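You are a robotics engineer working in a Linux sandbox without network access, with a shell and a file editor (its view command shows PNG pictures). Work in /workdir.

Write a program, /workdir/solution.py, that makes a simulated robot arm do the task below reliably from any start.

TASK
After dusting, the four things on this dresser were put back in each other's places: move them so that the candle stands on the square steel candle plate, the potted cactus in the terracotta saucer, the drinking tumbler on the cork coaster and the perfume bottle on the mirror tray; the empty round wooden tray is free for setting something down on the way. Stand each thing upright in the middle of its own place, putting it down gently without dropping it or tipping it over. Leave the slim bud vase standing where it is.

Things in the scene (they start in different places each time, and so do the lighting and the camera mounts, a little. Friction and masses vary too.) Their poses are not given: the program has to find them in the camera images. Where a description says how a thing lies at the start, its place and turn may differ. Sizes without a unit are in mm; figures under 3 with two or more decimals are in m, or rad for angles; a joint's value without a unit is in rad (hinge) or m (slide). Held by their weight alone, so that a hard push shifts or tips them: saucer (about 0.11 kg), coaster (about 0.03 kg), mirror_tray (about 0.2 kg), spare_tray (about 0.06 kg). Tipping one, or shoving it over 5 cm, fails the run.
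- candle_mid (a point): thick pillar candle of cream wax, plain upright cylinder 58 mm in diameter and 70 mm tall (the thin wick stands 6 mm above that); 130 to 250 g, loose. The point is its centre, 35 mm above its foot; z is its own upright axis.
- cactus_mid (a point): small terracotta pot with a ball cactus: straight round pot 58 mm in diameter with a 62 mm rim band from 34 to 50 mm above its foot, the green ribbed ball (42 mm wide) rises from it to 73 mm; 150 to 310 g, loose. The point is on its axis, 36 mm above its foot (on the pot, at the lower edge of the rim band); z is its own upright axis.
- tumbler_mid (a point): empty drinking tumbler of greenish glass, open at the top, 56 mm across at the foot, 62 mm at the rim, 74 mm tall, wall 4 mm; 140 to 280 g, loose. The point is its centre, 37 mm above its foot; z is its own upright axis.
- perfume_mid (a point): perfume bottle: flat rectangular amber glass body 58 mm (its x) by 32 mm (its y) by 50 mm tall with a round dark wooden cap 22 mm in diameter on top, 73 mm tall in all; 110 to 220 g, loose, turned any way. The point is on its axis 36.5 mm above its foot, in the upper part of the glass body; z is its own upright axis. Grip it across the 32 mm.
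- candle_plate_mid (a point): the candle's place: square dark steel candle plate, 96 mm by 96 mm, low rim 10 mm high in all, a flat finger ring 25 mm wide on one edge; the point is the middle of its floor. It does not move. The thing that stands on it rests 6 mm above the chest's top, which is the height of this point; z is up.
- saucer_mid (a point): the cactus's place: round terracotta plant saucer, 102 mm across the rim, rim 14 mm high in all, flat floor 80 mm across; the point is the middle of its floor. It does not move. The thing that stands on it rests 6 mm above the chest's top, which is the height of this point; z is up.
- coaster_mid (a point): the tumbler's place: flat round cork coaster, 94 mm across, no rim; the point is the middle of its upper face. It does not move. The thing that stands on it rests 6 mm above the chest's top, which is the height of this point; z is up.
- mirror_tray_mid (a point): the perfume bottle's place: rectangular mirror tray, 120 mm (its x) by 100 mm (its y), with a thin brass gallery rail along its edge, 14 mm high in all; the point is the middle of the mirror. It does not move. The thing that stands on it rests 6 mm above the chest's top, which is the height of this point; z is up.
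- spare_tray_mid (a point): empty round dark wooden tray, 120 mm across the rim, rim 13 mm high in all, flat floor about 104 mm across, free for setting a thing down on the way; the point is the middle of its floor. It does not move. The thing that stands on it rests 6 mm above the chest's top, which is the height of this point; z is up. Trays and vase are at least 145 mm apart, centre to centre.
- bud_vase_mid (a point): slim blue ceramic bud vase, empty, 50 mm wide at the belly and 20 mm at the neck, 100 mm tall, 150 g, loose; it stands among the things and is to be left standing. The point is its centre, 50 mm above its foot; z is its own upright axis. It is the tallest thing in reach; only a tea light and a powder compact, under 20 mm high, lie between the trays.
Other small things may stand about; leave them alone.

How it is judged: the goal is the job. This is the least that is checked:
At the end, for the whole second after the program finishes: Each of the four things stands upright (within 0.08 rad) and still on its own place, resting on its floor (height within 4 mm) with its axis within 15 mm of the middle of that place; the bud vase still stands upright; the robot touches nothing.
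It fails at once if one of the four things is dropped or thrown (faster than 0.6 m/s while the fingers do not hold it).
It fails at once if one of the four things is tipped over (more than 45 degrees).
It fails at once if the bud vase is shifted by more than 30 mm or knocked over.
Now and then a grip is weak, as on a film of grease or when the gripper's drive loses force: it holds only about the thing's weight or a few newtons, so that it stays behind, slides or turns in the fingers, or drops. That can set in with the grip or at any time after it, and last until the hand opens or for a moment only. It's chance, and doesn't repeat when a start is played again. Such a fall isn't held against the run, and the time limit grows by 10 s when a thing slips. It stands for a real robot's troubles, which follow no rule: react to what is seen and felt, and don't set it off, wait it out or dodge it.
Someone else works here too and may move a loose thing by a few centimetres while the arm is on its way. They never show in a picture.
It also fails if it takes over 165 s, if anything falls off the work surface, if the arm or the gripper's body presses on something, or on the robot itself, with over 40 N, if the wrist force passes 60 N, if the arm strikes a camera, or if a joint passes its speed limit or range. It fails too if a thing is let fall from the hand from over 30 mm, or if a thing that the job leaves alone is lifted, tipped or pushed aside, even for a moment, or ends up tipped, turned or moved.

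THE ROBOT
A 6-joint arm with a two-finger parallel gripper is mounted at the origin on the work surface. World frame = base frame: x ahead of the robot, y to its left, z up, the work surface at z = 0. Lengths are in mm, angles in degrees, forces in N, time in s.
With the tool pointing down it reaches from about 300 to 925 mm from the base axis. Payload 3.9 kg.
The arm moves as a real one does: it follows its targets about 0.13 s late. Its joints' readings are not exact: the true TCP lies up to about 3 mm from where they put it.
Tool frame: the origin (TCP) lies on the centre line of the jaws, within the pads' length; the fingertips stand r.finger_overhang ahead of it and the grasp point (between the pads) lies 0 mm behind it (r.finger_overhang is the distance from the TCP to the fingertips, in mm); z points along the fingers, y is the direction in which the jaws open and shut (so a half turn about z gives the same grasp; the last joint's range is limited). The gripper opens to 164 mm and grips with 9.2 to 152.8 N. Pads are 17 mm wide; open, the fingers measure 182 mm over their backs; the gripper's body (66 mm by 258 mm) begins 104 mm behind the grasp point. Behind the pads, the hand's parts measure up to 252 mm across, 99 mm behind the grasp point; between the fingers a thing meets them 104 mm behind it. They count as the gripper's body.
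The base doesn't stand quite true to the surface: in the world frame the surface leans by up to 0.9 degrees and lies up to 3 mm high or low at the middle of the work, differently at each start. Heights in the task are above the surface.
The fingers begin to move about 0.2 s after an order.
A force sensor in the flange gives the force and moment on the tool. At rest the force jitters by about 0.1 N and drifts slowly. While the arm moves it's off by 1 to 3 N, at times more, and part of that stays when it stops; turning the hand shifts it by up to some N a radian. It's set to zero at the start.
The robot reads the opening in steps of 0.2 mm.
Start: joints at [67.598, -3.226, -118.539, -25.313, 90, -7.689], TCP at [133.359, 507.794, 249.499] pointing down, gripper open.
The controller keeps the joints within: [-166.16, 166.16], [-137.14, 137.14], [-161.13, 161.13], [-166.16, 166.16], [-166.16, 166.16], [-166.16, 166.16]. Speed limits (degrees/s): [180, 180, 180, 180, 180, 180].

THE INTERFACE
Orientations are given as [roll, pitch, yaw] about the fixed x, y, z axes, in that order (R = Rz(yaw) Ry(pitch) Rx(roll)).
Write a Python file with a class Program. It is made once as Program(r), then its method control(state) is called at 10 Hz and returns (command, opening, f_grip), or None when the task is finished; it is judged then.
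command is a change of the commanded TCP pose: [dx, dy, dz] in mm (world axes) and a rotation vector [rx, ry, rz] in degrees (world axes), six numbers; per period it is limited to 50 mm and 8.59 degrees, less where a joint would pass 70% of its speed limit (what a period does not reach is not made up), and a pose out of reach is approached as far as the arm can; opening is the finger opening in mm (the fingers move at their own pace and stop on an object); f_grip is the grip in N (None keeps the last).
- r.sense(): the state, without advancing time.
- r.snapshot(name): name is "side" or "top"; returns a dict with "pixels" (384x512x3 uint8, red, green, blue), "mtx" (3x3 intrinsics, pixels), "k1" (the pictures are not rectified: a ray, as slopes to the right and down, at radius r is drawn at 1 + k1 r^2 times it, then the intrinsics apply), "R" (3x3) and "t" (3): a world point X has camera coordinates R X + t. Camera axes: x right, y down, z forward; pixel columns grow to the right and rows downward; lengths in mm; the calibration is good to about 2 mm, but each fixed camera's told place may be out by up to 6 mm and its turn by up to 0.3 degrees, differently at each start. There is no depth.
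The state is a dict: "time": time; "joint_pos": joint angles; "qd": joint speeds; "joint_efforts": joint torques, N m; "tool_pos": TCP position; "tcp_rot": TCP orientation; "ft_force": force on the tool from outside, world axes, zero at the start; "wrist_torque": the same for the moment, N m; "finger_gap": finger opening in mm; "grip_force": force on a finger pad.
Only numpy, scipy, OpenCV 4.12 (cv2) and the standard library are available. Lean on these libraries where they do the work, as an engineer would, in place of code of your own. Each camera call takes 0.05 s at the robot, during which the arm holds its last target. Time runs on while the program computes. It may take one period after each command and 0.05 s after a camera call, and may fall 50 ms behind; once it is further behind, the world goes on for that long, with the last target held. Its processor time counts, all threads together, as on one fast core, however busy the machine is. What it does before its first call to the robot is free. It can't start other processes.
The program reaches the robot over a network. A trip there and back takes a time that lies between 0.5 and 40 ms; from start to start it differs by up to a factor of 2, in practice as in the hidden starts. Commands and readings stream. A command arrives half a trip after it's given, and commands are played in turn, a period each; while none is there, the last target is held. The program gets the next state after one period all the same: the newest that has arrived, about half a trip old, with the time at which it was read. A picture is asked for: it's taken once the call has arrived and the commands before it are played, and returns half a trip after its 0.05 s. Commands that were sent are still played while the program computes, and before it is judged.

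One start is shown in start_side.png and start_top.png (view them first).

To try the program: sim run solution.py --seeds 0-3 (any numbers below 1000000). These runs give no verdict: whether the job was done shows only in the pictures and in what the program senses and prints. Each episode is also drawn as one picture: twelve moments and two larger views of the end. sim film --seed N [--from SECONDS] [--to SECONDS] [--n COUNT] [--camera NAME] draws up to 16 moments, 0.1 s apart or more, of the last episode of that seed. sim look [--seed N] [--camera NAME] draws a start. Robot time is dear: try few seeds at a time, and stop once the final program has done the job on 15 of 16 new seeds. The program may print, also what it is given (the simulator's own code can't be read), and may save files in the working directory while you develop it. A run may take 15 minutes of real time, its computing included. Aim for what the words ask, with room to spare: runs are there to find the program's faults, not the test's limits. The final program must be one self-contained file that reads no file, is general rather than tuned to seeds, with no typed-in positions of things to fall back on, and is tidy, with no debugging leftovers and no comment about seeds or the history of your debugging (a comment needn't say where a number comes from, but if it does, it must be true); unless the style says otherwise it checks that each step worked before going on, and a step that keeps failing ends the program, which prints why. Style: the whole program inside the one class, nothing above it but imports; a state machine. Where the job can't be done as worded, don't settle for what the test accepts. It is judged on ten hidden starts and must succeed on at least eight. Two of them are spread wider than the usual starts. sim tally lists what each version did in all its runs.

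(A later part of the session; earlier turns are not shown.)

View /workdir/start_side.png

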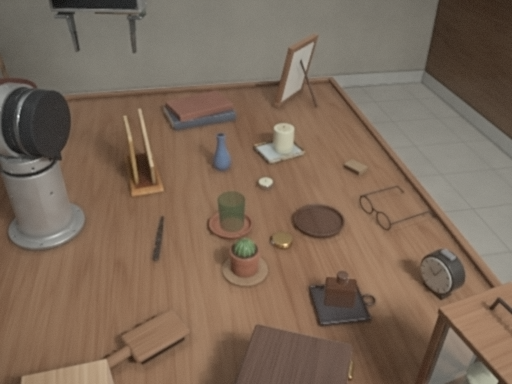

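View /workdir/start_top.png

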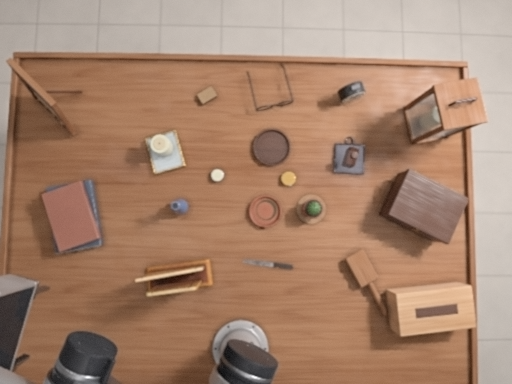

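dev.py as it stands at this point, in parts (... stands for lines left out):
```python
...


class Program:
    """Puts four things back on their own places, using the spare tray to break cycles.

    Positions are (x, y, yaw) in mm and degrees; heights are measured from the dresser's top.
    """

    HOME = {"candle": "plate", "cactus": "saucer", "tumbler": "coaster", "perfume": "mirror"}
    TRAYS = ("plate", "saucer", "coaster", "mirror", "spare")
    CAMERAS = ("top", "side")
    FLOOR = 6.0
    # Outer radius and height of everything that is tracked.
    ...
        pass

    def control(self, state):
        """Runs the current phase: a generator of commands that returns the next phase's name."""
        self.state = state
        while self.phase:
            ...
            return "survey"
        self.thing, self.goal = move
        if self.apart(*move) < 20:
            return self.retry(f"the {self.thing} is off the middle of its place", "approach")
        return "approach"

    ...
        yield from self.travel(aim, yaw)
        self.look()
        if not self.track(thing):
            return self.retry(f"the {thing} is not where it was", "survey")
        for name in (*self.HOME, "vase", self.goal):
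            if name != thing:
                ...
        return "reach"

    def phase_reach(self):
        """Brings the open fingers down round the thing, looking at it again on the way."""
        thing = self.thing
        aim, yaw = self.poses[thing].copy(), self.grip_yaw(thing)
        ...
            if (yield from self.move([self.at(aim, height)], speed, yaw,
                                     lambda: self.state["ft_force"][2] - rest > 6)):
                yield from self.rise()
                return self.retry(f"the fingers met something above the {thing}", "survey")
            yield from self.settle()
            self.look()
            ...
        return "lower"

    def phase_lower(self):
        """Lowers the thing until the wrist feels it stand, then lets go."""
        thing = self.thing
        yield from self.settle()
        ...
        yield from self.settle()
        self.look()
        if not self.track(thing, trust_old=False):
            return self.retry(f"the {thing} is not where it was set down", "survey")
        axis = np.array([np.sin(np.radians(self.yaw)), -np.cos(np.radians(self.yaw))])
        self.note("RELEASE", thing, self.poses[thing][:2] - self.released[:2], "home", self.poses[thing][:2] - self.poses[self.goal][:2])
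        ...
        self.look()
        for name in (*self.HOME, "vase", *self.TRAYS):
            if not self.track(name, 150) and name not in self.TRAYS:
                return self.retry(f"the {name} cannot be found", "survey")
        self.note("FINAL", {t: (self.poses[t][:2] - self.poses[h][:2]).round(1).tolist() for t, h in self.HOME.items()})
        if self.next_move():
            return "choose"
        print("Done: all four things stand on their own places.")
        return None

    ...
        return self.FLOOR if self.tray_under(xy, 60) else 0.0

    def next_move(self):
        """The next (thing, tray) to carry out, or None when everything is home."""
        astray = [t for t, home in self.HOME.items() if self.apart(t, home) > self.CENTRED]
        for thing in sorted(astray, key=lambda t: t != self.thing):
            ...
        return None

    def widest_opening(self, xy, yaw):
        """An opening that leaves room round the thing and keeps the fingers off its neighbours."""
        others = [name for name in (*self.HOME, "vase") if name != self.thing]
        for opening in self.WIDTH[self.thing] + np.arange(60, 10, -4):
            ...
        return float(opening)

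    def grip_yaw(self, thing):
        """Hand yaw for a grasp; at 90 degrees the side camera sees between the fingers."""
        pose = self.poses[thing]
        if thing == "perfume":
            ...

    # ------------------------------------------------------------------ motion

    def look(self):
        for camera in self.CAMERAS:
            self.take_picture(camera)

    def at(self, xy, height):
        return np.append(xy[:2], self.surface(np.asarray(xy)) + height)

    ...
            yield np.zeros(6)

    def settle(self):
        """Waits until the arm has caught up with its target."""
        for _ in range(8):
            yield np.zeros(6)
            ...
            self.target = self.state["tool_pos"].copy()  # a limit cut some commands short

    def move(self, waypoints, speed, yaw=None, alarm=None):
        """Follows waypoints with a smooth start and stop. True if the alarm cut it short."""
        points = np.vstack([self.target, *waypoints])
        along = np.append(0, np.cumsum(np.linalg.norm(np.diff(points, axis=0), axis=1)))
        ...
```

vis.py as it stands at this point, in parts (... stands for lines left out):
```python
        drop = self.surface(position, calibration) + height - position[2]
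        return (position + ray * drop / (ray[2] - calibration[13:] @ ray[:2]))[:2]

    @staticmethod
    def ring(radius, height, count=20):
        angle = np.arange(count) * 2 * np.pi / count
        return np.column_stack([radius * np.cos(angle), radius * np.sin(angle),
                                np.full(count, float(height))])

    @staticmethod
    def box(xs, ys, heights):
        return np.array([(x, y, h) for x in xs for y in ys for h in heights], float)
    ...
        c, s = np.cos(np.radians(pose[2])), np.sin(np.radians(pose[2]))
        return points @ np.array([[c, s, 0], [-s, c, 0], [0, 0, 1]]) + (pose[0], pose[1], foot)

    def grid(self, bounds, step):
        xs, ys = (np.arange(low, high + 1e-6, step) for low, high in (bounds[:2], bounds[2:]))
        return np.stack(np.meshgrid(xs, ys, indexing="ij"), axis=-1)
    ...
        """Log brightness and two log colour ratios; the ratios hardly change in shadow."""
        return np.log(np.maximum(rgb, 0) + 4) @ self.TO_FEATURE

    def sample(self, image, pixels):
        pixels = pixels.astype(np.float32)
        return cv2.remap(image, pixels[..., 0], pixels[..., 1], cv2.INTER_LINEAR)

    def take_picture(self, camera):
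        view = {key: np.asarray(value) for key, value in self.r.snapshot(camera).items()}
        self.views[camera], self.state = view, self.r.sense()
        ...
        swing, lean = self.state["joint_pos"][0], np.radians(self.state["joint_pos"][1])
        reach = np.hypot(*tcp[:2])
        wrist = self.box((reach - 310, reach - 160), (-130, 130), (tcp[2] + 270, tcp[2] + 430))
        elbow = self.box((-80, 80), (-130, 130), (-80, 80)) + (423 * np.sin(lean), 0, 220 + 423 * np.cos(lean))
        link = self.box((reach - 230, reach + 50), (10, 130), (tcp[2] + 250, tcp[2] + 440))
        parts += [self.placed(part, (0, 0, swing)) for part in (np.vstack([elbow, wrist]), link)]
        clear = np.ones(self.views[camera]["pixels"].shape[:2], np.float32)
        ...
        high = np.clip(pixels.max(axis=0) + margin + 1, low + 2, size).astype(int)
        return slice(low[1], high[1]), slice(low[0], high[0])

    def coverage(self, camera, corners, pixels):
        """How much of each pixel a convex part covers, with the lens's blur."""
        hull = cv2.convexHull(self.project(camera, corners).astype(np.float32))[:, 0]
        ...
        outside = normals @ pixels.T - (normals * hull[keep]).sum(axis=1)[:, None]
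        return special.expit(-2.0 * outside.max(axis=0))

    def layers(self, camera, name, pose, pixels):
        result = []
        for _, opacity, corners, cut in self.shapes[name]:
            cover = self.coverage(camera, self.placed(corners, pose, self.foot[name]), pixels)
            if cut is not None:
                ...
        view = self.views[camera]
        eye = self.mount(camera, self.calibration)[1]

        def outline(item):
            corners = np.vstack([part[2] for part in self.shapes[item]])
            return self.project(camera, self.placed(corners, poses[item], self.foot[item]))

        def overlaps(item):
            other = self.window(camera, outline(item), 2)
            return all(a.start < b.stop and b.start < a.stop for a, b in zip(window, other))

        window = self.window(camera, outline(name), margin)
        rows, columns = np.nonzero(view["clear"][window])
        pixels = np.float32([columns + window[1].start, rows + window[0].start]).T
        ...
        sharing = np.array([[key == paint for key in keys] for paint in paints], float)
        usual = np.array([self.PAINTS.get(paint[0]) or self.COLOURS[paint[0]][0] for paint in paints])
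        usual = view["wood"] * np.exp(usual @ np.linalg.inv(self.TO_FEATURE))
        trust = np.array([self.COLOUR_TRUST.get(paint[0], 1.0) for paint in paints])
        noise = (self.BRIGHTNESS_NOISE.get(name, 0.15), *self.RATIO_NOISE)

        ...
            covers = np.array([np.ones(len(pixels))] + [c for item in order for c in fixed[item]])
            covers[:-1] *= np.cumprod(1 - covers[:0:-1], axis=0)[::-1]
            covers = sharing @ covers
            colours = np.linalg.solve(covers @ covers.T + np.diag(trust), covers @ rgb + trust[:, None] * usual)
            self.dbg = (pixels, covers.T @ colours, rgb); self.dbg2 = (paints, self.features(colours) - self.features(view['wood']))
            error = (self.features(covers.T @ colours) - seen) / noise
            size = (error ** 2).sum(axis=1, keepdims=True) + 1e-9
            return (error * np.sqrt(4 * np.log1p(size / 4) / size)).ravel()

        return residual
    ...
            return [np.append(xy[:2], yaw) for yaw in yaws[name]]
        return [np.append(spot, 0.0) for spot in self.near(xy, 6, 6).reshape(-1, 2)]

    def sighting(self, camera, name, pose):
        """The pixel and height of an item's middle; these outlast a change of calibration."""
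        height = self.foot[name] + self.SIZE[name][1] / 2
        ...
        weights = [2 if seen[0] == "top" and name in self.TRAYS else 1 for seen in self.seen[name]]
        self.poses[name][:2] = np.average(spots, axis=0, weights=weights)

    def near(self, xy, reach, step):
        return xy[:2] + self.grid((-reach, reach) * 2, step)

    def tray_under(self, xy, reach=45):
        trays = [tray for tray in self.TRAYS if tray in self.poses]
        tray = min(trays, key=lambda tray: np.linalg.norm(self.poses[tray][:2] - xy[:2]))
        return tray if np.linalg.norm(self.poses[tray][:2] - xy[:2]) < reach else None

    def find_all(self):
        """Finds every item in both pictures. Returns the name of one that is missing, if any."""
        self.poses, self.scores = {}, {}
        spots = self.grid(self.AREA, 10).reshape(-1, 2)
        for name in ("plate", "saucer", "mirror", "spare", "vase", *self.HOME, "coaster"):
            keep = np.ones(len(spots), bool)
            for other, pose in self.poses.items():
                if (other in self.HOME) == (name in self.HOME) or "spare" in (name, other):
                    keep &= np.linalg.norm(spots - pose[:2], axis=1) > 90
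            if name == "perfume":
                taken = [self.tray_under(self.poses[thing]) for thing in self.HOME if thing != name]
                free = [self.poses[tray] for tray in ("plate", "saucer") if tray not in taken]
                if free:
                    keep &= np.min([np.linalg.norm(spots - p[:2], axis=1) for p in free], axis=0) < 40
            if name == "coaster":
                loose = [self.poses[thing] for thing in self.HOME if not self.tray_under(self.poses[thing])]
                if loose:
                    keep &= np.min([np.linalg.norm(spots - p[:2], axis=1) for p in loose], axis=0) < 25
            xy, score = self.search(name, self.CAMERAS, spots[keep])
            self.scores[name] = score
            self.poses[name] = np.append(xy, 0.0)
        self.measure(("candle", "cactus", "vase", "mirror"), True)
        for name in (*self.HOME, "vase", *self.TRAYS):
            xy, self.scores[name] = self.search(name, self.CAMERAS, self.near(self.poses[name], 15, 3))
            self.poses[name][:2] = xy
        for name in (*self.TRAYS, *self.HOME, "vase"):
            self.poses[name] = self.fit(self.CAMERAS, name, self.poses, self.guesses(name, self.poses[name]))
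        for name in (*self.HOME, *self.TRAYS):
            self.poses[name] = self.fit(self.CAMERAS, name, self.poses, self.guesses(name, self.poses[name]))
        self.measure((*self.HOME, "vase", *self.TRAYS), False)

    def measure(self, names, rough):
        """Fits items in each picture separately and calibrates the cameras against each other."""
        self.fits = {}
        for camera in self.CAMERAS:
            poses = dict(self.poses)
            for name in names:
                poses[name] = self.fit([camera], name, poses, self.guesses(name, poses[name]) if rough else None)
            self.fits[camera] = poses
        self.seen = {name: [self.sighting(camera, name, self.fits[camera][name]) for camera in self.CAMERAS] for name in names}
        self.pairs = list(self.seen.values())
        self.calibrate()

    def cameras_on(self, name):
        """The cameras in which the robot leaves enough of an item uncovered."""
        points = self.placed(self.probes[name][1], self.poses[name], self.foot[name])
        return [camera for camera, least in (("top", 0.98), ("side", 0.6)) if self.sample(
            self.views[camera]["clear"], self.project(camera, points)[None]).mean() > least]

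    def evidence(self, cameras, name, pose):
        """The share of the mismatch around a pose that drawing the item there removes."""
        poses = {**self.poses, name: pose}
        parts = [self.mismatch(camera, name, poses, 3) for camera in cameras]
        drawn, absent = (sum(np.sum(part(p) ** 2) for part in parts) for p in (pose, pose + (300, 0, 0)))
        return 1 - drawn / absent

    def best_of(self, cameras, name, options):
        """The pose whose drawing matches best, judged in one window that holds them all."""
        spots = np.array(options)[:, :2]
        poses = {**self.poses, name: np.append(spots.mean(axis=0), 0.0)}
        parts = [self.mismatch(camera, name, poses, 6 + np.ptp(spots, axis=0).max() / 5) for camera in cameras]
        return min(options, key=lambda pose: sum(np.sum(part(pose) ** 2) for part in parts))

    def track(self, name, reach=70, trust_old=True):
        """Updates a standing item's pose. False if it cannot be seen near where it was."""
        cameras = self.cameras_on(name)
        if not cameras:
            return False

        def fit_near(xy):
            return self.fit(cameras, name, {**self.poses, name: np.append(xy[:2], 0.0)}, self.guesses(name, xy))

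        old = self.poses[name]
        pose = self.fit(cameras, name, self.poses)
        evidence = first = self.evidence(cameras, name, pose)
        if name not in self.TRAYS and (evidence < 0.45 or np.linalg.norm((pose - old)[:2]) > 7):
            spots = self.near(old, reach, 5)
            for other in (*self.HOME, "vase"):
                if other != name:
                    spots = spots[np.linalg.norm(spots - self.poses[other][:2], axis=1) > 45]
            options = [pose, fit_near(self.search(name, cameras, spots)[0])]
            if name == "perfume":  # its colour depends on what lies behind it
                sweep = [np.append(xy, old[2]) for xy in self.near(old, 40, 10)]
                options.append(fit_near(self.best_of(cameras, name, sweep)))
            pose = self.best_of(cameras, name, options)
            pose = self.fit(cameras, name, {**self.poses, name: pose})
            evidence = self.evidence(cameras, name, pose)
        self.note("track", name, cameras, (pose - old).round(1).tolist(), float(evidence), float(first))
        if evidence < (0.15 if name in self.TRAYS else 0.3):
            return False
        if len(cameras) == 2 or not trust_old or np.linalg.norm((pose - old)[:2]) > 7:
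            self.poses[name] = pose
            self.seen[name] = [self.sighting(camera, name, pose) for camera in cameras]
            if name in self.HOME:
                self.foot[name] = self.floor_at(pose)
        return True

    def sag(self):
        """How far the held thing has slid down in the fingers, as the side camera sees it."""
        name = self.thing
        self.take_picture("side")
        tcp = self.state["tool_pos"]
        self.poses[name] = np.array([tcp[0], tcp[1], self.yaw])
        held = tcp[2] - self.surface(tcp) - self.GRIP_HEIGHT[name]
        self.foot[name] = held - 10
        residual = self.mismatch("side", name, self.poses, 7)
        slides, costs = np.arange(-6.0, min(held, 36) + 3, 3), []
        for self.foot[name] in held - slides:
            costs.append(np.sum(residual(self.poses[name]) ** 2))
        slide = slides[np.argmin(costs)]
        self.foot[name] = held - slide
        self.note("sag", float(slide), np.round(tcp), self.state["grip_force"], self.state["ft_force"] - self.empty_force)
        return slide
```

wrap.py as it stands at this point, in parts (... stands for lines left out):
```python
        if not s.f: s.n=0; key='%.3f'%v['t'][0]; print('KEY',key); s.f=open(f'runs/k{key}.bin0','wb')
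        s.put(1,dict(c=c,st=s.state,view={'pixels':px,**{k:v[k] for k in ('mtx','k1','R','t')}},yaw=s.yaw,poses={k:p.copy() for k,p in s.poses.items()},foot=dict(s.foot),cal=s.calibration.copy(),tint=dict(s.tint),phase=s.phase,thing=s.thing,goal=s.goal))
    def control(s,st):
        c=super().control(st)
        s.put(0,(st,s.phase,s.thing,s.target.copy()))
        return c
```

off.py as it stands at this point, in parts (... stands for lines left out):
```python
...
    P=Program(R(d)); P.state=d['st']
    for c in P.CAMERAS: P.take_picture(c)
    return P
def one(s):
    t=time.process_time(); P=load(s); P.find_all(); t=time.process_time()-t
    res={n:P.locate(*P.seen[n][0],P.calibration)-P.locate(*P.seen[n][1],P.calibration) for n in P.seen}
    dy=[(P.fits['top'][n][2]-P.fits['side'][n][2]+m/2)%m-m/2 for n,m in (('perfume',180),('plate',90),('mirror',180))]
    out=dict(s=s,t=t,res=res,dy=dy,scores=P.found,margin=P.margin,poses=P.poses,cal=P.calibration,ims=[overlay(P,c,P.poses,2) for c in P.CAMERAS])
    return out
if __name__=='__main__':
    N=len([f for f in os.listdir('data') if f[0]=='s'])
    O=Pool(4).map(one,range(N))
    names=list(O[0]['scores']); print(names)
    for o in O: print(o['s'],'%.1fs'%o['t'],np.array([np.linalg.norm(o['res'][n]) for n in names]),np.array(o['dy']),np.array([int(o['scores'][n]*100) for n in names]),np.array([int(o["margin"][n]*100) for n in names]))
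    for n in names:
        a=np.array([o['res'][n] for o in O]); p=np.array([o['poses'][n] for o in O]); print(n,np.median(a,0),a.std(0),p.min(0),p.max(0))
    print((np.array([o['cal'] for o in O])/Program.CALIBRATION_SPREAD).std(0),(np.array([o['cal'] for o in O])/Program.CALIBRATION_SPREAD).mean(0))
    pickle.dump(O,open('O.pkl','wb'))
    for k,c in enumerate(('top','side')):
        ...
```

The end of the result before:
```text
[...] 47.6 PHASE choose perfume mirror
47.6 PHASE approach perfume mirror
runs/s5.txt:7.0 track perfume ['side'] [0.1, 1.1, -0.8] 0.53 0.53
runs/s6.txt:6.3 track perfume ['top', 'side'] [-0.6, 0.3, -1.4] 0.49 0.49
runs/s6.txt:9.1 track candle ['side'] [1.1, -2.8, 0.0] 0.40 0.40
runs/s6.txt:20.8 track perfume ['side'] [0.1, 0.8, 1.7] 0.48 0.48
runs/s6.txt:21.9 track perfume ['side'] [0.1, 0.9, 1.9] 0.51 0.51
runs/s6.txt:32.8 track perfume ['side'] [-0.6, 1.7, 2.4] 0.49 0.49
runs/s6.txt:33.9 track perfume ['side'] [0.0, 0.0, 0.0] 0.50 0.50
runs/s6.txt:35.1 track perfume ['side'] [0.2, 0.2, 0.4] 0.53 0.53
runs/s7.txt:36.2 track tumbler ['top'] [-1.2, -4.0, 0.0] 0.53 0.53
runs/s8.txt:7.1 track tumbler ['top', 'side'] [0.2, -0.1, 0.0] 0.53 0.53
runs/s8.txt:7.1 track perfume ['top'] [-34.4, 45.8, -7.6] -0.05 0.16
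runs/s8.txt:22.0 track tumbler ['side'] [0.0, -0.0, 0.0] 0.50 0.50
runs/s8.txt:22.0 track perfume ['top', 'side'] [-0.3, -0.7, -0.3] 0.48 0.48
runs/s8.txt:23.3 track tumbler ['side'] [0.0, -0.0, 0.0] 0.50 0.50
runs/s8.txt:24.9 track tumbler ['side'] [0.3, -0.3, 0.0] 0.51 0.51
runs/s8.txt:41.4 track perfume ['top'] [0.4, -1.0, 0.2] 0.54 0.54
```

```bash
cd /workdir; cat > solution.py <<'E'
import cv2
import numpy as np
from scipy import ndimage, optimize, sparse, special
from scipy.sparse import csgraph


class Program:
    """Puts four things back on their own places, using the spare tray to break cycles.

    A state machine. One move runs through
        choose -> approach -> reach -> grasp -> lift -> carry -> lower -> check -> choose,
    a slip leads through "rescue", and "survey" looks at everything with the arm out of the way.
    Items are found by colour, then measured by fitting simple 3-D shapes to both pictures.
    Poses are (x, y, yaw) in mm and degrees; heights are measured from the dresser's top.
    """

    HOME = {"candle": "plate", "cactus": "saucer", "tumbler": "coaster", "perfume": "mirror"}
    STANDING = (*HOME, "vase")
    TRAYS = ("plate", "saucer", "coaster", "mirror", "spare")
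    CAMERAS = ("top", "side")
    # Outer radius and height of everything that is tracked.
    SIZE = {"candle": (29, 76), "cactus": (31, 73), "tumbler": (31, 74), "perfume": (33, 73),
            "vase": (25, 100), "plate": (62, 10), "saucer": (51, 14), "coaster": (47, 6),
            "mirror": (70, 14), "spare": (60, 13)}
    FLOOR = 6.0                     # height of a tray's floor
    AREA = (280, 840, -460, 460)    # the part of the dresser that is searched: x range, y range

    PERIOD = 0.1
    GRIP = 20.0
    GRIP_HEIGHT = {"candle": 38, "cactus": 40, "tumbler": 38, "perfume": 34}
    WIDTH = {"candle": 58, "cactus": 62, "tumbler": 60, "perfume": 32}
    TRAVEL_HEIGHT = 140             # the empty hand passes over the vase
    CARRY_HEIGHT = 32               # a carried thing's foot passes over rims and small things
    HOP_HEIGHT = 125                # ... or over everything, where there is no way round
    INNER_REACH = 365               # nearer to the base, a low hand runs into the elbow's limit
    MAX_RETRIES = 3

    # Colours relative to the wood, as (brightness, red-green, purple-green): mean and spread.
    COLOURS = {
#COLOURS
    }
    # Colours that are only drawn, not searched for, and how many pixels' weight they carry.
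    PAINTS = {"dye": (-0.75, 0.22, 0.17), "cap": (-0.35, 0.0, 0.07)}
    PAINT_WEIGHT = {"dye": 10.0, "cap": 40.0}
    TO_FEATURE = np.array([[1 / 3, 1, 1], [1 / 3, -1, -2], [1 / 3, 0, 1]], np.float32)
    RATIO_NOISE = (0.03, 0.02)
    # Brightness counts for little where a shadow could be mistaken for the item.
    BRIGHTNESS_NOISE = {"coaster": 0.6, "saucer": 0.6, "spare": 0.3, "perfume": 0.05}
    # Expected size of the calibration errors: shift (mm) and turn (degrees) of each camera,
    # then the surface's height (mm) and its two slopes.
    CALIBRATION_SPREAD = np.array(([3.0] * 3 + [0.15] * 3) * 2 + [2.0, 0.008, 0.008])

    def __init__(self, r):
        self.r = r
        self.shapes, self.probes = self.build_shapes(), self.build_probes()
        self.calibration = np.zeros(len(self.CALIBRATION_SPREAD))
        self.tint = dict.fromkeys(self.CAMERAS, 0)
        self.views, self.poses, self.seen = {}, {}, {}
        self.foot = {name: self.FLOOR if name in self.HOME else 0.0 for name in self.SIZE}
        self.pairs, self.releases = [], []
        self.cells = self.grid(self.AREA, 5)
        self.clutter_distance = None
        self.state = self.target = self.yaw = self.opening = self.lookout = None
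        self.thing = self.goal = self.route = self.carry_height = self.released = None
        self.gap = self.empty_force = self.first_sag = self.last_sag = None
        self.failures = {}
        self.phase, self.steps = "start", None

    # ------------------------------------------------------------------ state machine

    def control(self, state):
        """Runs the current phase: a generator of commands that returns the next phase's name."""
        self.state = state
        while self.phase:
            if self.steps is None:
                self.steps = getattr(self, "phase_" + self.phase)()
            try:
                return next(self.steps), self.opening, self.GRIP
            except StopIteration as finished:
                self.phase, self.steps = finished.value, None
        return None

    def retry(self, problem, phase):
        """Names the phase that recovers from a problem, or none if it keeps coming back."""
        self.failures[problem] = self.failures.get(problem, 0) + 1
        if self.failures[problem] > self.MAX_RETRIES:
            print(f"Giving up: {problem}.")
            return None
        print(f"{self.state['time']:.0f} s: {problem}; trying again.")
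        return phase

    def phase_start(self):
        self.target, self.yaw = self.state["tool_pos"].copy(), self.state["tcp_rot"][2]
        self.lookout, self.opening = self.target.copy(), self.state["finger_gap"]
        yield from self.wait(0.1)
        self.look()
        self.search_all()
        self.measure_all()
        for name, pose in self.poses.items():
            if not self.convincing(self.CAMERAS, name, pose):
                return self.retry(f"the {name} cannot be found", "start")
        self.map_clutter()
        return "choose"

    def phase_choose(self):
        yield from self.wait(0.1)
        move = self.next_move()
        if move is None:
            return "survey"
        self.thing, self.goal = move
        if self.apart(*move) < 20:
            return self.retry(f"the {self.thing} is off the middle of its place", "approach")
        return "approach"

    def phase_approach(self):
        """Brings the hand above the thing and checks that the scene is still as it was."""
        thing = self.thing
        aim, yaw = self.poses[thing].copy(), self.grip_yaw()
        self.opening = self.widest_opening(aim, yaw)
        yield from self.travel(aim, yaw, self.TRAVEL_HEIGHT)
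        self.look()
        if not self.track(thing):
            return self.retry(f"the {thing} is not where it was", "survey")
        for name in (*self.STANDING, self.goal):
            if name != thing:
                self.track(name)
        if self.distance(self.poses[thing], aim) > 10 or not self.is_free(self.goal, thing):
            return self.retry(f"something moved on the way to the {thing}", "choose")
        return "reach"

    def phase_reach(self):
        """Brings the open fingers down round the thing, looking at it again on the way."""
        thing = self.thing
        aim, yaw = self.poses[thing].copy(), self.grip_yaw()
        self.opening = self.widest_opening(aim, yaw)
        rest = self.state["ft_force"][2]
        for height, speed in ((105, 150), (self.foot[thing] + self.GRIP_HEIGHT[thing], 65)):
            if (yield from self.move([self.at(aim, height)], speed, yaw,
                                     lambda: self.state["ft_force"][2] - rest > 6)):
                yield from self.rise()
                return self.retry(f"the fingers met something above the {thing}", "survey")
            yield from self.settle()
            self.take_picture("side")
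            if self.track(thing, 50, ["side"]) and self.distance(self.poses[thing], aim) > 12:
                yield from self.rise()
                return self.retry(f"something moved on the way to the {thing}", "choose")
        return "grasp"

    def phase_grasp(self):
        self.empty_force = self.state["ft_force"].copy()
        self.opening = 0
        yield from self.wait_for_fingers()
        self.gap = self.state["finger_gap"]
        if abs(self.gap - self.WIDTH[self.thing]) > 5:
            yield from self.let_go()
            return self.retry(f"the grasp of the {self.thing} missed", "survey")
        self.first_sag, self.last_sag = np.clip(self.seen_sag(), -4, 4), 0.0
        return "lift"

    def phase_lift(self):
        self.route, self.carry_height = self.plan_route()
        up = self.at(self.target, self.carry_height + self.GRIP_HEIGHT[self.thing])
        if (yield from self.move([up], 80, alarm=self.slipping)):
            return "rescue"
        yield from self.settle()
        return "rescue" if self.slipping() else "carry"

    def phase_carry(self):
        height = self.carry_height + self.GRIP_HEIGHT[self.thing]
        if (yield from self.move([self.at(xy, height) for xy in self.route], 150, alarm=self.slipping)):
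            return "rescue"
        return "lower"

    def phase_rescue(self):
        """After an alarm: carries on if all is well at rest, or else puts the thing down."""
        thing = self.thing
        before = self.sag()
        yield from self.settle()
        sag = self.sag()
        if sag < 6 and not self.grip_is_weak() and not self.snagged():
            if self.retry(f"the {thing} seemed to slip but is held", "lift"):
                return "lift"
        elif sag - before < 2 and self.foot[thing] > 19 and not self.dropped():
            # It has stopped sliding and still hangs clear, so it need not land on a rim.
            height = self.target[2] - self.surface(self.target)
            yield from self.move([self.at(self.level_spot(), height)], 100,
                                 alarm=lambda: self.dropped() or self.sag() > sag + 5)
        yield from self.put_down()
        return self.retry(f"the {thing} slipped in the fingers", "check")

    def phase_lower(self):
        yield from self.put_down()
        return "check"

    def phase_check(self):
        """Checks that the thing stands where it was let go, and learns from the difference."""
        thing = self.thing
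        yield from self.settle()
        self.look()
        if not self.track(thing, keep_old=False):
            return self.retry(f"the {thing} is not where it was set down", "survey")
        if self.released is not None and self.distance(self.poses[thing], self.released) < 14:
            jaws = np.array([np.sin(np.radians(self.yaw)), -np.cos(np.radians(self.yaw))])
            self.releases += [(seen, jaws, self.released) for seen in self.seen[thing]]
            self.calibrate()
        return "choose"

    def phase_survey(self):
        yield from self.travel(self.lookout, 90, self.lookout[2])
        self.look()
        for name in self.STANDING:
            if not self.track(name, 200):
                return self.retry(f"the {name} cannot be found standing upright", "survey")
        for tray in self.TRAYS:
            self.track(tray)
        if self.next_move():
            return "choose"
        print("Done: all four things stand on their own places.")
        return None

    # ------------------------------------------------------------------ planning

    @staticmethod
    def distance(a, b):
        return np.linalg.norm(a[..., :2] - b[..., :2], axis=-1)

    def apart(self, a, b):
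        return self.distance(self.poses[a], self.poses[b])

    def is_free(self, tray, thing=None):
        return all(self.apart(other, tray) > 75 for other in self.HOME if other != thing)

    def tray_under(self, xy, reach=45):
        trays = [tray for tray in self.TRAYS if tray in self.poses]
        tray = min(trays, key=lambda tray: self.distance(self.poses[tray], xy))
        return tray if self.distance(self.poses[tray], xy) < reach else None

    def floor_at(self, xy):
        return self.FLOOR if self.tray_under(xy, 60) else 0.0

    def next_move(self):
        """The next (thing, tray) to carry out, or None when everything is home."""
        tolerance = 7 if self.state["time"] < 145 else 11   # no time left for fine corrections
        astray = [thing for thing, home in self.HOME.items() if self.apart(thing, home) > tolerance]
        astray.sort(key=lambda thing: thing != self.thing)
        for thing in astray:
            if self.is_free(self.HOME[thing], thing):
                return thing, self.HOME[thing]
        for thing in astray:
            if any(self.apart(thing, self.HOME[other]) <= 75 for other in astray if other != thing):
                return thing, next((t for t in ("spare", *self.TRAYS) if self.is_free(t, thing)), "spare")
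        return None

    def widest_opening(self, xy, yaw):
        """An opening that leaves room round the thing and keeps the fingers off its neighbours."""
        others = [name for name in self.STANDING if name != self.thing]
        for opening in self.WIDTH[self.thing] + np.arange(60, 10, -4):
            backs = self.box((-9, 0, 9), (-opening / 2 - 10, opening / 2 + 10), (0,))
            backs = self.placed(backs, (xy[0], xy[1], yaw))
            if all(self.distance(backs, self.poses[n]).min() > self.SIZE[n][0] + 12 for n in others):
                break
        return float(opening)

    def grip_yaw(self):
        """Hand yaw for a grasp; at 90 degrees the side camera sees between the fingers."""
        pose = self.poses[self.thing]
        if self.thing == "perfume":
            return (pose[2] + 65) % 180 - 65
        # A release calibrates the cameras along the jaws, so the first one is made crosswise.
        liked = 90 if self.releases else 35
        yaws = sorted(range(-55, 116, 5), key=lambda yaw: abs(yaw - liked))
        enough = self.WIDTH[self.thing] + 40
        return max(yaws, key=lambda yaw: min(self.widest_opening(pose, yaw), enough))

    def cell_at(self, xy):
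        return np.argmin(self.distance(self.cells, xy))

    def plan_route(self):
        """Waypoints to the goal that go round other things, and the height to carry at."""
        cells, start, end = self.cells, self.target[:2], self.poses[self.goal][:2]

        def room(names):
            return np.min([self.distance(cells, self.poses[n]) - self.SIZE[n][0] for n in names], axis=0)

        # Free room round the carried thing; next to tall things the fingers count as well.
        tall = room([name for name in self.STANDING if name != self.thing]) - 42
        trays = room([t for t in self.TRAYS if t not in (self.tray_under(start), self.goal)]) - 31
        clutter = self.clutter_distance - 31
        # Clutter between the trays is low; that outside them may be of any height.
        corners = np.array([self.poses[name][:2] for name in (*self.TRAYS, "vase")]) - cells[0, 0]
        beyond = np.ones(cells.shape[:2], np.uint8)
        cv2.fillConvexPoly(beyond, cv2.convexHull((corners[:, ::-1] / 5).round().astype(np.int32)), 0)
        outside = 5 * ndimage.distance_transform_edt(beyond)
        hop = (tall < 10) | (outside > 100) | (outside > 25) & (clutter < 10)
        hop &= (self.distance(cells, start) > 8) & (self.distance(cells, end) > 8)
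        cost = (1 + 60 * hop + 6 * np.clip(1 - tall / 35, 0, 1) + 2 * np.clip(1 - trays / 10, 0, 1)
                + 8 * np.clip(1 - clutter / 20, 0, 1) + 2 * np.clip(outside / 50 - 1, 0, 1)
                + 1000 * (np.linalg.norm(cells, axis=2) < self.INNER_REACH))
        path = self.cheapest_path(cost, self.cell_at(start), self.cell_at(end))
        route = ndimage.gaussian_filter1d(cells.reshape(-1, 2)[path], 2.5, axis=0, mode="nearest")
        height = self.HOP_HEIGHT if hop.flat[path].any() else self.CARRY_HEIGHT
        return np.vstack([start, route[3:-3:2], end]), height

    @staticmethod
    def cheapest_path(cost, first, last):
        """Flat indices of the cheapest way between two cells of a cost map."""
        index = np.arange(cost.size).reshape(cost.shape)
        links = [(index[:-1], index[1:], 1), (index[:, :-1], index[:, 1:], 1),
                 (index[:-1, :-1], index[1:, 1:], 2 ** 0.5), (index[1:, :-1], index[:-1, 1:], 2 ** 0.5)]
        a, b = (np.concatenate([link[k].ravel() for link in links]) for k in (0, 1))
        lengths = np.concatenate([np.full(link[0].size, link[2]) for link in links])
        graph = sparse.csr_matrix((lengths * (cost.flat[a] + cost.flat[b]), (a, b)), (cost.size,) * 2)
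        towards = csgraph.dijkstra(graph, False, last, return_predecessors=True)[1]
        path = [first]
        while path[-1] != last:
            path.append(towards[path[-1]])
        return path

    def level_spot(self):
        """The nearest point of the route where a thing would stand flat, if one is close by."""
        def level(xy):
            return self.tray_under(xy, 10) or self.clutter_distance.flat[self.cell_at(xy)] > 35 and all(
                self.distance(self.poses[tray], xy) > self.SIZE[tray][0] + 30 for tray in self.TRAYS)

        here = self.target[:2]
        spots = [xy for xy in (here, *self.route) if self.distance(xy, here) < 70 and level(xy)]
        return min(spots, key=lambda xy: self.distance(xy, here), default=here)

    # ------------------------------------------------------------------ motion

    def at(self, xy, height):
        return np.append(xy[:2], self.surface(xy) + height)

    def step(self, target, yaw=None):
        turn = 0.0 if yaw is None else yaw - self.yaw
        command = np.concatenate([target - self.target, (0, 0, turn)])
        self.target, self.yaw = target, self.yaw + turn
        return command

    def wait(self, seconds):
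        for _ in range(round(seconds / self.PERIOD)):
            yield np.zeros(6)

    def settle(self):
        """Waits until the arm has caught up with its target."""
        for count in range(10):
            yield np.zeros(6)
            behind = np.linalg.norm(self.state["tool_pos"] - self.target)
            if np.abs(self.state["qd"]).max() < 0.5 and (behind < 2 or count > 4):
                break
        if behind > 2:
            self.target = self.state["tool_pos"].copy()   # a limit cut some commands short

    def move(self, waypoints, speed, yaw=None, alarm=None):
        """Follows waypoints with a smooth start and stop. True if the alarm cut it short."""
        points = np.vstack([self.target, *waypoints])
        along = np.append(0, np.cumsum(np.linalg.norm(np.diff(points, axis=0), axis=1)))
        first_yaw, turn = self.yaw, 0.0 if yaw is None else yaw - self.yaw
        cruise = int(np.ceil(max(along[-1] / speed, abs(turn) / 70, self.PERIOD) / self.PERIOD))
        pace = np.convolve(np.ones(cruise), np.hanning(int(4 + speed / 70))[1:-1])
        for share in np.cumsum(pace) / pace.sum():
            target = np.array([np.interp(share * along[-1], along, axis) for axis in points.T])
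            yield self.step(target, first_yaw + share * turn)
            if alarm and alarm():
                yield self.step(self.state["tool_pos"].copy())
                return True
        return False

    def rise(self):
        if self.target[2] < self.at(self.target, self.TRAVEL_HEIGHT - 5)[2]:
            yield from self.move([self.at(self.target, self.TRAVEL_HEIGHT)], 170)

    def travel(self, xy, yaw, height):
        """Takes the empty hand to a spot, round the base, changing height near the lower end."""
        yield from self.rise()
        line = np.linspace(self.target, self.at(xy, height), 13)
        radius = np.linalg.norm(line[:, :2], axis=1, keepdims=True)
        line[:, :2] *= np.maximum(1, min(400, radius[0, 0], radius[-1, 0]) / radius)
        low, high = sorted(line[[0, -1], 2])
        line[:, 2] = np.minimum(high, low + 4 * (line[:, 2] - low))
        yield from self.move(line[1:], 380, yaw)
        yield from self.settle()

    def wait_for_fingers(self):
        yield from self.wait(0.4)
        for _ in range(20):
            gap = self.state["finger_gap"]
            yield np.zeros(6)
            if abs(self.state["finger_gap"] - gap) < 0.3:
                return

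    def put_down(self):
        """Lowers the thing until the wrist feels it stand, then lets go."""
        thing = self.thing
        yield from self.settle()
        floor, sag = self.floor_at(self.target), self.sag()
        if self.foot[thing] > 50:
            yield from self.move([self.target - (0, 0, self.foot[thing] - 40)], 80, alarm=self.dropped)
            yield from self.settle()
            sag = self.sag()
        nominal = self.at(self.target, floor + self.GRIP_HEIGHT[thing])[2]
        lowest = nominal + (max(sag - 5, 0) if self.grip_is_weak() else -9)
        rest = self.state["ft_force"][2]
        while self.target[2] > lowest and self.state["ft_force"][2] - rest < 2.3 and not self.dropped():
            far = self.target[2] > nominal + max(sag, 0) + 8
            yield self.step(self.target - (0, 0, 2.5 if far else 0.9))
        touch = self.state["tool_pos"].copy()
        yield self.step(np.append(self.target[:2], touch[2]))
        yield from self.wait(0.2)
        spot = self.state["tool_pos"][:2].copy()
        self.released = spot if abs(touch[2] - nominal) < 6 and not self.grip_is_weak() else None
        self.poses[thing], self.foot[thing] = np.append(spot, self.yaw), floor
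        yield from self.let_go()

    def let_go(self):
        self.opening = min(self.widest_opening(self.target, self.yaw), self.WIDTH[self.thing] + 40)
        yield from self.wait_for_fingers()
        yield from self.rise()

    # ------------------------------------------------------------------ watching the grip

    def dropped(self):
        return self.state["finger_gap"] < self.gap - 4

    def grip_is_weak(self):
        return self.dropped() or self.state["grip_force"] < 0.6 * self.GRIP

    def snagged(self):
        return np.linalg.norm(self.state["ft_force"] - self.empty_force) > 12

    def slipping(self):
        """True once the grip weakens or the thing is felt to catch or seen to slide."""
        if self.grip_is_weak() or self.snagged():
            return True
        before, self.last_sag = self.last_sag, self.sag()
        return self.last_sag > 10 or min(before, self.last_sag) > 6.5

    def sag(self):
        """How far the thing has slid down in the fingers since the grasp."""
        return self.seen_sag() - self.first_sag

    def seen_sag(self):
        """How far below its proper place in the fingers the side camera sees the held thing."""
        name, earlier = self.thing, self.state["tool_pos"]
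        self.take_picture("side")
        tcp = (earlier + self.state["tool_pos"]) / 2   # the picture lies between the readings
        self.poses[name] = np.array([tcp[0], tcp[1], self.yaw])
        held = tcp[2] - self.surface(tcp) - self.GRIP_HEIGHT[name]
        self.foot[name] = held - 10
        residual = self.mismatch("side", name, self.poses, 7)

        def cost(slide):
            self.foot[name] = held - slide
            return np.sum(residual(self.poses[name]) ** 2)

        rough = min(np.arange(-4.0, min(held, 36) + 4, 4), key=cost)
        slide = min(rough + np.array([0, -1.5, 1.5]), key=cost)
        self.foot[name] = held - slide
        return slide

E
python3 - <<'E'
import re
s=open('solution.py').read().replace('#COLOURS\n',open('col.txt').read())
v=open('vis.py').read()
v=v.lstrip('\n')
v=re.sub(r' *self\.dbg = .*\n','',v)
v=v.replace('    def grid(self, bounds, step):','    @staticmethod\n    def grid(bounds, step):').replace('    def sample(self, image, pixels):','    @staticmethod\n    def sample(image, pixels):')
v=v.replace('self.COLOUR_TRUST','self.PAINT_WEIGHT')
v=v.replace('''    def take_picture(self''','''    def look(self):
        for camera in self.CAMERAS:
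            self.take_picture(camera)

    def take_picture(self''')
v=v.replace('''        elbow = self.box((-80, 80), (-130, 130), (-80, 80)) + (423 * np.sin(lean), 0, 220 + 423 * np.cos(lean))
''','''        elbow = self.box((-80, 80), (-130, 130), (140, 300)) + 423 * np.array([np.sin(lean), 0, np.cos(lean)])
''')
v=v.replace('''            density[name] = (1 + distance @ np.full(3, 1 / 9, np.float32)) ** -6 / float(np.prod(spread))
''','''            student = (1 + distance @ np.full(3, 1 / 9, np.float32)) ** -6
            density[name] = student / float(np.prod(spread))
''')
v=v.replace('''            colours = np.linalg.solve(covers @ covers.T + np.diag(trust), covers @ rgb + trust[:, None] * usual)
''','''            colours = np.linalg.solve(covers @ covers.T + weights, covers @ rgb + weights @ usual)
''').replace("trust = np.array([self.PAINT_WEIGHT","weights = np.diag([self.PAINT_WEIGHT")
v=v.replace('''            return (error * np.sqrt(4 * np.log1p(size / 4) / size)).ravel()''','''            return (error * np.sqrt(4 * np.log1p(size / 4) / size)).ravel()   # Cauchy loss''')
v=v.replace('''    def layers(self, camera, name, pose, pixels):
''','''    def layers(self, camera, name, pose, pixels):
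        """How much each of an item's parts hides of what lies behind it."""
''')
v=v.replace('''        def outline(item):
            corners = np.vstack([part[2] for part in self.shapes[item]])
            return self.project(camera, self.placed(corners, poses[item], self.foot[item]))

''','').replace("outline(item), 2)","self.corner_pixels(camera, item, poses[item]), 2)").replace("outline(name), margin)","self.corner_pixels(camera, name, poses[name]), margin)")
v=v.replace('''    def coverage(self''','''    def corner_pixels(self, camera, name, pose):
        corners = np.vstack([part[2] for part in self.shapes[name]])
        return self.project(camera, self.placed(corners, pose, self.foot[name]))

    def coverage(self''')
v=v[:v.index('    def sighting(')]
v+='''    def near(self, xy, reach, step):
        return xy[:2] + self.grid((-reach, reach) * 2, step).reshape(-1, 2)

    def convincing(self, cameras, name, pose):
        """True if drawing the item at a pose explains a fair share of the pictures there."""
        return self.evidence(cameras, name, pose) > (0.08 if name in self.TRAYS else 0.3)

    def evidence(self, cameras, name, pose):
        """The share of the mismatch around a pose that drawing the item there removes."""
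        parts = [self.mismatch(camera, name, {**self.poses, name: pose}, 3) for camera in cameras]
        return 1 - self.misfit(parts, pose) / self.misfit(parts, pose + (300, 0, 0))

    @staticmethod
    def misfit(parts, pose):
        return sum(np.sum(part(pose) ** 2) for part in parts)

    def best_of(self, cameras, name, options):
        """The pose whose drawing matches best, judged in one window that holds them all."""
        spots = np.array(options)[:, :2]
        poses = {**self.poses, name: np.append(spots.mean(axis=0), 0.0)}
        margin = 6 + np.ptp(spots, axis=0).max() / 5
        parts = [self.mismatch(camera, name, poses, margin) for camera in cameras]
        return min(options, key=lambda pose: self.misfit(parts, pose))

    # ------------------------------------------------------------------ the scene

    def search_all(self):
        """Finds every item roughly, by colour, the most distinct ones first."""
        spots = self.grid(self.AREA, 8).reshape(-1, 2)
        self.poses = {}

        def away(names):
            return np.min([self.distance(spots, self.poses[name]) for name in names], axis=0)

        def scores(name):
            return self.scores(name, self.CAMERAS, spots)

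        def choose(name, score):
            self.poses[name] = np.append(spots[np.argmax(score)], 0.0)

        choose("candle", scores("candle"))
        self.measure_tint()
        for name in ("cactus", "tumbler", "vase"):
            choose(name, scores(name) * (away(self.poses) > 85))
        found = ("candle", "cactus", "tumbler")
        maps = {tray: scores(tray) * (1 + 0.7 * (away(found) < 35)) for tray in ("plate", "saucer", "mirror")}
        maps["spare"] = scores("spare") * (away(self.poses) > 70)
        while maps:
            tray = max(maps, key=lambda name: maps[name].max())
            choose(tray, maps.pop(tray))
            for score in maps.values():
                score[away([tray]) < 100] = 0
        # Each of the four places holds one thing; that tells where to look for the faint two.
        taken = [self.tray_under(self.poses[thing]) for thing in found]
        free = [tray for tray in ("plate", "saucer", "mirror") if tray not in taken]
        choose("perfume", scores("perfume") * (away(free) < 40 if free else away(self.poses) > 100))
        loose = [thing for thing in self.HOME if not self.tray_under(self.poses[thing])]
        choose("coaster", scores("coaster") * (away(loose) < 30 if loose else away(self.poses) > 100))

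    def measure_tint(self):
        """Uses the candle as a white reference, because the wood's own tint varies."""
        points = self.placed(self.probes["candle"][1], self.poses["candle"], self.FLOOR)
        for camera, view in self.views.items():
            wax = np.median(self.sample(view["features"], self.project(camera, points)[None])[0], axis=0)
            self.tint[camera] = np.float32((wax - self.COLOURS["wax"][0]) * (0, 1, 1))

    def measure_all(self):
        """Aligns the cameras on the clearest items, then measures every item in both views."""
        self.align_cameras(("candle", "cactus", "vase", "mirror"), rough=True)
        for name, pose in self.poses.items():
            pose[:2] = self.search(name, self.CAMERAS, self.near(pose, 15, 3))
        for name in (*self.TRAYS, *self.STANDING, *self.HOME, *self.TRAYS):
            self.poses[name] = self.fit(self.CAMERAS, name, self.poses, self.guesses(name, self.poses[name]))
        self.align_cameras((*self.STANDING, *self.TRAYS), rough=False)

    def align_cameras(self, names, rough):
        """Fits items in each picture separately and calibrates the cameras against each other."""
        self.seen = {name: [] for name in names}
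        for camera in self.CAMERAS:
            poses = dict(self.poses)
            for name in names:
                starts = self.guesses(name, poses[name]) if rough else None
                poses[name] = self.fit([camera], name, poses, starts)
                self.seen[name].append(self.sighting(camera, name, poses[name]))
        self.pairs = list(self.seen.values())
        self.calibrate()

    def sighting(self, camera, name, pose):
        """The pixel and height of an item's middle; these outlast a change of calibration."""
        height = self.foot[name] + self.SIZE[name][1] / 2
        return camera, self.project(camera, np.append(pose[:2], height)), height

    def calibrate(self):
        """Finds the camera and surface errors that best explain all sightings and releases."""
        def residual(scaled):
            c = scaled * self.CALIBRATION_SPREAD
            errors = [(self.locate(*a, c) - self.locate(*b, c)) / 1.5 for a, b in self.pairs]
            errors += [[jaws @ (self.locate(*seen, c) - xy)] for seen, jaws, xy in self.releases]
            errors = np.concatenate(errors)
            return np.concatenate([scaled, np.sign(errors) * np.sqrt(4 * np.log1p(errors ** 2 / 4))])

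        result = optimize.least_squares(residual, self.calibration / self.CALIBRATION_SPREAD, ftol=1e-3)
        self.calibration = result.x * self.CALIBRATION_SPREAD
        for name, sightings in self.seen.items():
            spots = [self.locate(*seen, self.calibration) for seen in sightings]
            weights = [2 if seen[0] == "top" and name in self.TRAYS else 1 for seen in sightings]
            self.poses[name][:2] = np.average(spots, axis=0, weights=weights)

    def map_clutter(self):
        """Finds each cell's distance from anything that is neither wood nor a tracked item."""
        chance = self.likelihoods("top", (slice(None), slice(None)))
        odd = (chance["wood"] + chance["shadow"] < 0.15).astype(np.uint8)
        odd = cv2.morphologyEx(odd, cv2.MORPH_OPEN, np.ones((3, 3), np.uint8))
        brightness = np.ascontiguousarray(self.views["top"]["features"][..., 0])
        odd |= cv2.morphologyEx(brightness, cv2.MORPH_BLACKHAT, np.ones((5, 5), np.uint8)) > 0.16
        for name, pose in self.poses.items():
            hull = cv2.convexHull(self.corner_pixels("top", name, pose).round().astype(np.int32))
            cv2.fillConvexPoly(odd, hull, 0)
            cv2.polylines(odd, [hull], True, 0, 8)
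        pixels = self.project("top", np.pad(self.cells, ((0, 0), (0, 0), (0, 1)), constant_values=10))
        self.clutter_distance = 5 * ndimage.distance_transform_edt(self.sample(odd, pixels) == 0)

    def is_in_view(self, camera, name):
        """True if the robot leaves enough of an item uncovered in a picture."""
        points = self.placed(self.probes[name][1], self.poses[name], self.foot[name])
        clear = self.sample(self.views[camera]["clear"], self.project(camera, points)[None]).mean()
        return clear > (0.98 if camera == "top" else 0.6)

    def track(self, name, reach=70, cameras=CAMERAS, keep_old=True):
        """Updates an item's pose. False if it cannot be seen standing near where it was.

        One camera alone does not replace the old pose unless the item has clearly moved.
        """
        cameras = [camera for camera in cameras if self.is_in_view(camera, name)]
        if not cameras or cameras == ["top"] and name in ("tumbler", "perfume"):
            return False
        old = self.poses[name]
        pose = self.fit(cameras, name, self.poses)
        if name in self.STANDING and (self.distance(pose, old) > 7 or self.evidence(cameras, name, pose) < 0.45):
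            pose = self.find_again(cameras, name, pose, reach)
        if not self.convincing(cameras, name, pose):
            return False
        if len(cameras) == 2 or not keep_old or self.distance(pose, old) > 7:
            self.poses[name] = pose
            if name in self.HOME:
                self.foot[name] = self.floor_at(pose)
            self.seen[name] = [self.sighting(camera, name, pose) for camera in cameras]
        return True

    def find_again(self, cameras, name, guess, reach):
        """Looks around for a thing that may have been moved."""
        def fit_near(xy):
            poses = {**self.poses, name: np.append(xy[:2], 0.0)}
            return self.fit(cameras, name, poses, self.guesses(name, xy))

        old = self.poses[name]
        spots = self.near(old, reach, 5)
        for other in self.STANDING:
            if other != name:
                spots = spots[self.distance(spots, self.poses[other]) > 45]
        options = [guess, fit_near(self.search(name, cameras, spots))]
        if name == "perfume":   # its colour depends on what lies behind it
            sweep = [np.append(xy, old[2]) for xy in self.near(old, 40, 10)]
            options.append(fit_near(self.best_of(cameras, name, sweep)))
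        return self.fit(cameras, name, {**self.poses, name: self.best_of(cameras, name, options)})
'''
v=v.replace('''        score = self.scores(name, cameras, spots)
        return spots[np.argmax(score)], score.max()''','''        return spots[np.argmax(self.scores(name, cameras, spots))]''')
open('solution.py','w').write(s+v)
E
cat > build.py <<'E'
open('dev.py','w').write(open('solution.py').read()+open('wrap.py').read())
E
python3 - <<'E'
s=open('wrap.py').read()
s+='''    def track(s,n,*a,**k):
        old=s.poses[n].copy(); s.ev=-1; ok=super().track(n,*a,**k); s.note('track',n,ok,s.poses[n]-old,float(s.ev)); return ok
    def evidence(s,*a):
        s.ev=super().evidence(*a); return s.ev
    def sag(s):
        v=super().sag(); s.note('sag',float(v),s.state['tool_pos'].round(),s.state['grip_force'],s.state['finger_gap'],s.state['ft_force']-s.empty_force); return v
    def plan_route(s):
        r,h=super().plan_route(); s.note('route',h,len(r)*10); return r,h
    def let_go(s):
        s.note('touch',s.thing,float(s.state['tool_pos'][2]-s.at(s.target,s.floor_at(s.target)+s.GRIP_HEIGHT[s.thing])[2]),s.released is not None)
        return super().let_go()
    def phase_check(s):
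        p=s.poses[s.thing].copy(); r=yield from super().phase_check(); s.note('RELEASE',s.thing,(s.poses[s.thing]-p)[:2],'to goal',(s.poses[s.thing]-s.poses[s.goal])[:2]); return r
    def phase_survey(s):
        r=yield from super().phase_survey(); s.note('FINAL',{t:(s.poses[t]-s.poses[h])[:2].round(1).tolist() for t,h in s.HOME.items()}); return r
'''
s=s.replace("        c=super().control(st)\n","        p=s.phase; c=super().control(st)\n        if p!=s.phase: s.note('PHASE',s.phase,s.thing,s.goal)\n")
open('wrap.py','w').write(s)
s=open('off.py').read()
import re
s=re.sub(r"src=open.*","src=open('solution.py').read()",s)
a=s.index('def one(')
s=s[:a]+'''def one(s):
    t=time.process_time(); P=load(s); P.search_all(); P.measure_all(); t=time.process_time()-t
    res={n:P.locate(*P.seen[n][0],P.calibration)-P.locate(*P.seen[n][1],P.calibration) for n in P.seen}
    P.map_clutter(); hs=[]; poses={k:v.copy() for k,v in P.poses.items()}; ims=[overlay(P,c,P.poses,2) for c in P.CAMERAS]
    ev={n:P.evidence(P.CAMERAS,n,p) for n,p in P.poses.items()}
    while (m:=P.next_move()):
        P.thing,P.goal=m; P.target=P.poses[m[0]].copy(); r,h=P.plan_route(); hs.append((h,len(r)*10)); P.poses[m[0]]=P.poses[m[1]].copy()
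    return dict(s=s,t=t,res=res,ev=ev,poses=poses,cal=P.calibration,ims=ims,hs=hs)
if __name__=='__main__':
    O=Pool(4).map(one,range(len([f for f in os.listdir('data') if f[0]=='s'])))
    pickle.dump(O,open('O.pkl','wb'))
    for n in O[0]['ev']: print(n,'evidence',sorted((round(float(o['ev'][n]),2),o['s']) for o in O)[:3],'res',sorted([(round(float(np.linalg.norm(o['res'][n])),1),o['s']) for o in O])[-3:])
    print('hops',[(o['s'],o['hs']) for o in O if max(o['hs'])[0]>50]); print('lengths',sorted(sum(h[1] for h in o['hs']) for o in O),np.mean([o['t'] for o in O]))
'''
open('off.py','w').write(s)
E
python3 off.py; awk 'length>110' solution.py
```

```text
candle evidence [(0.52, 1), (0.54, 40), (0.59, 28)] res [(2.8, 54), (5.0, 15), (5.5, 18)]
cactus evidence [(0.67, 2), (0.67, 6), (0.67, 38)] res [(4.4, 53), (4.6, 38), (4.7, 41)]
tumbler evidence [(0.47, 52), (0.5, 3), (0.52, 8)] res [(4.6, 21), (5.5, 39), (6.8, 41)]
vase evidence [(0.59, 1), (0.6, 51), (0.61, 22)] res [(2.2, 27), (2.4, 1), (2.4, 31)]
mirror evidence [(0.6, 5), (0.62, 7), (0.64, 18)] res [(2.2, 46), (2.4, 38), (2.6, 8)]
spare evidence [(0.52, 40), (0.58, 22), (0.59, 27)] res [(4.0, 51), (5.4, 40), (6.8, 54)]
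plate evidence [(0.48, 13), (0.49, 37), (0.5, 8)] res [(3.3, 39), (4.7, 54), (5.0, 2)]
saucer evidence [(0.36, 12), (0.38, 0), (0.4, 53)] res [(6.0, 19), (6.5, 41), (7.8, 49)]
perfume evidence [(0.19, 31), (0.45, 36), (0.46, 45)] res [(4.8, 1), (6.0, 31), (13.4, 36)]
coaster evidence [(0.04, 17), (0.1, 6), (0.1, 37)] res [(5.1, 1), (5.5, 2), (10.0, 17)]
hops [(10, [(32, 430), (32, 200), (125, 610), (32, 160), (32, 400), (32, 350)]), (15, [(125, 680), (32, 330), (32, 380), (125, 720), (125, 560), (32, 150)]), (23, [(32, 160), (125, 510), (125, 320), (125, 400), (32, 160), (32, 230)])]
lengths [1140, 1180, 1210, 1220, 1230, 1250, 1290, 1310, 1340, 1390, 1440, 1440, 1460, 1480, 1490, 1510, 1520, 1520, 1540, 1570, 1590, 1620, 1620, 1630, 1630, 1680, 1700, 1780, 1800, 1820, 1820, 1850, 1850, 1860, 1860, 1880, 1900, 1940, 1990, 2000, 2030, 2050, 2060, 2110, 2140, 2150, 2150, 2190, 2200, 2200, 2330, 2410, 2440, 2480, 2490, 2820] 3.5986467702500002
        if name in self.STANDING and (self.distance(pose, old) > 7 or self.evidence(cameras, name, pose) < 0.45):
```

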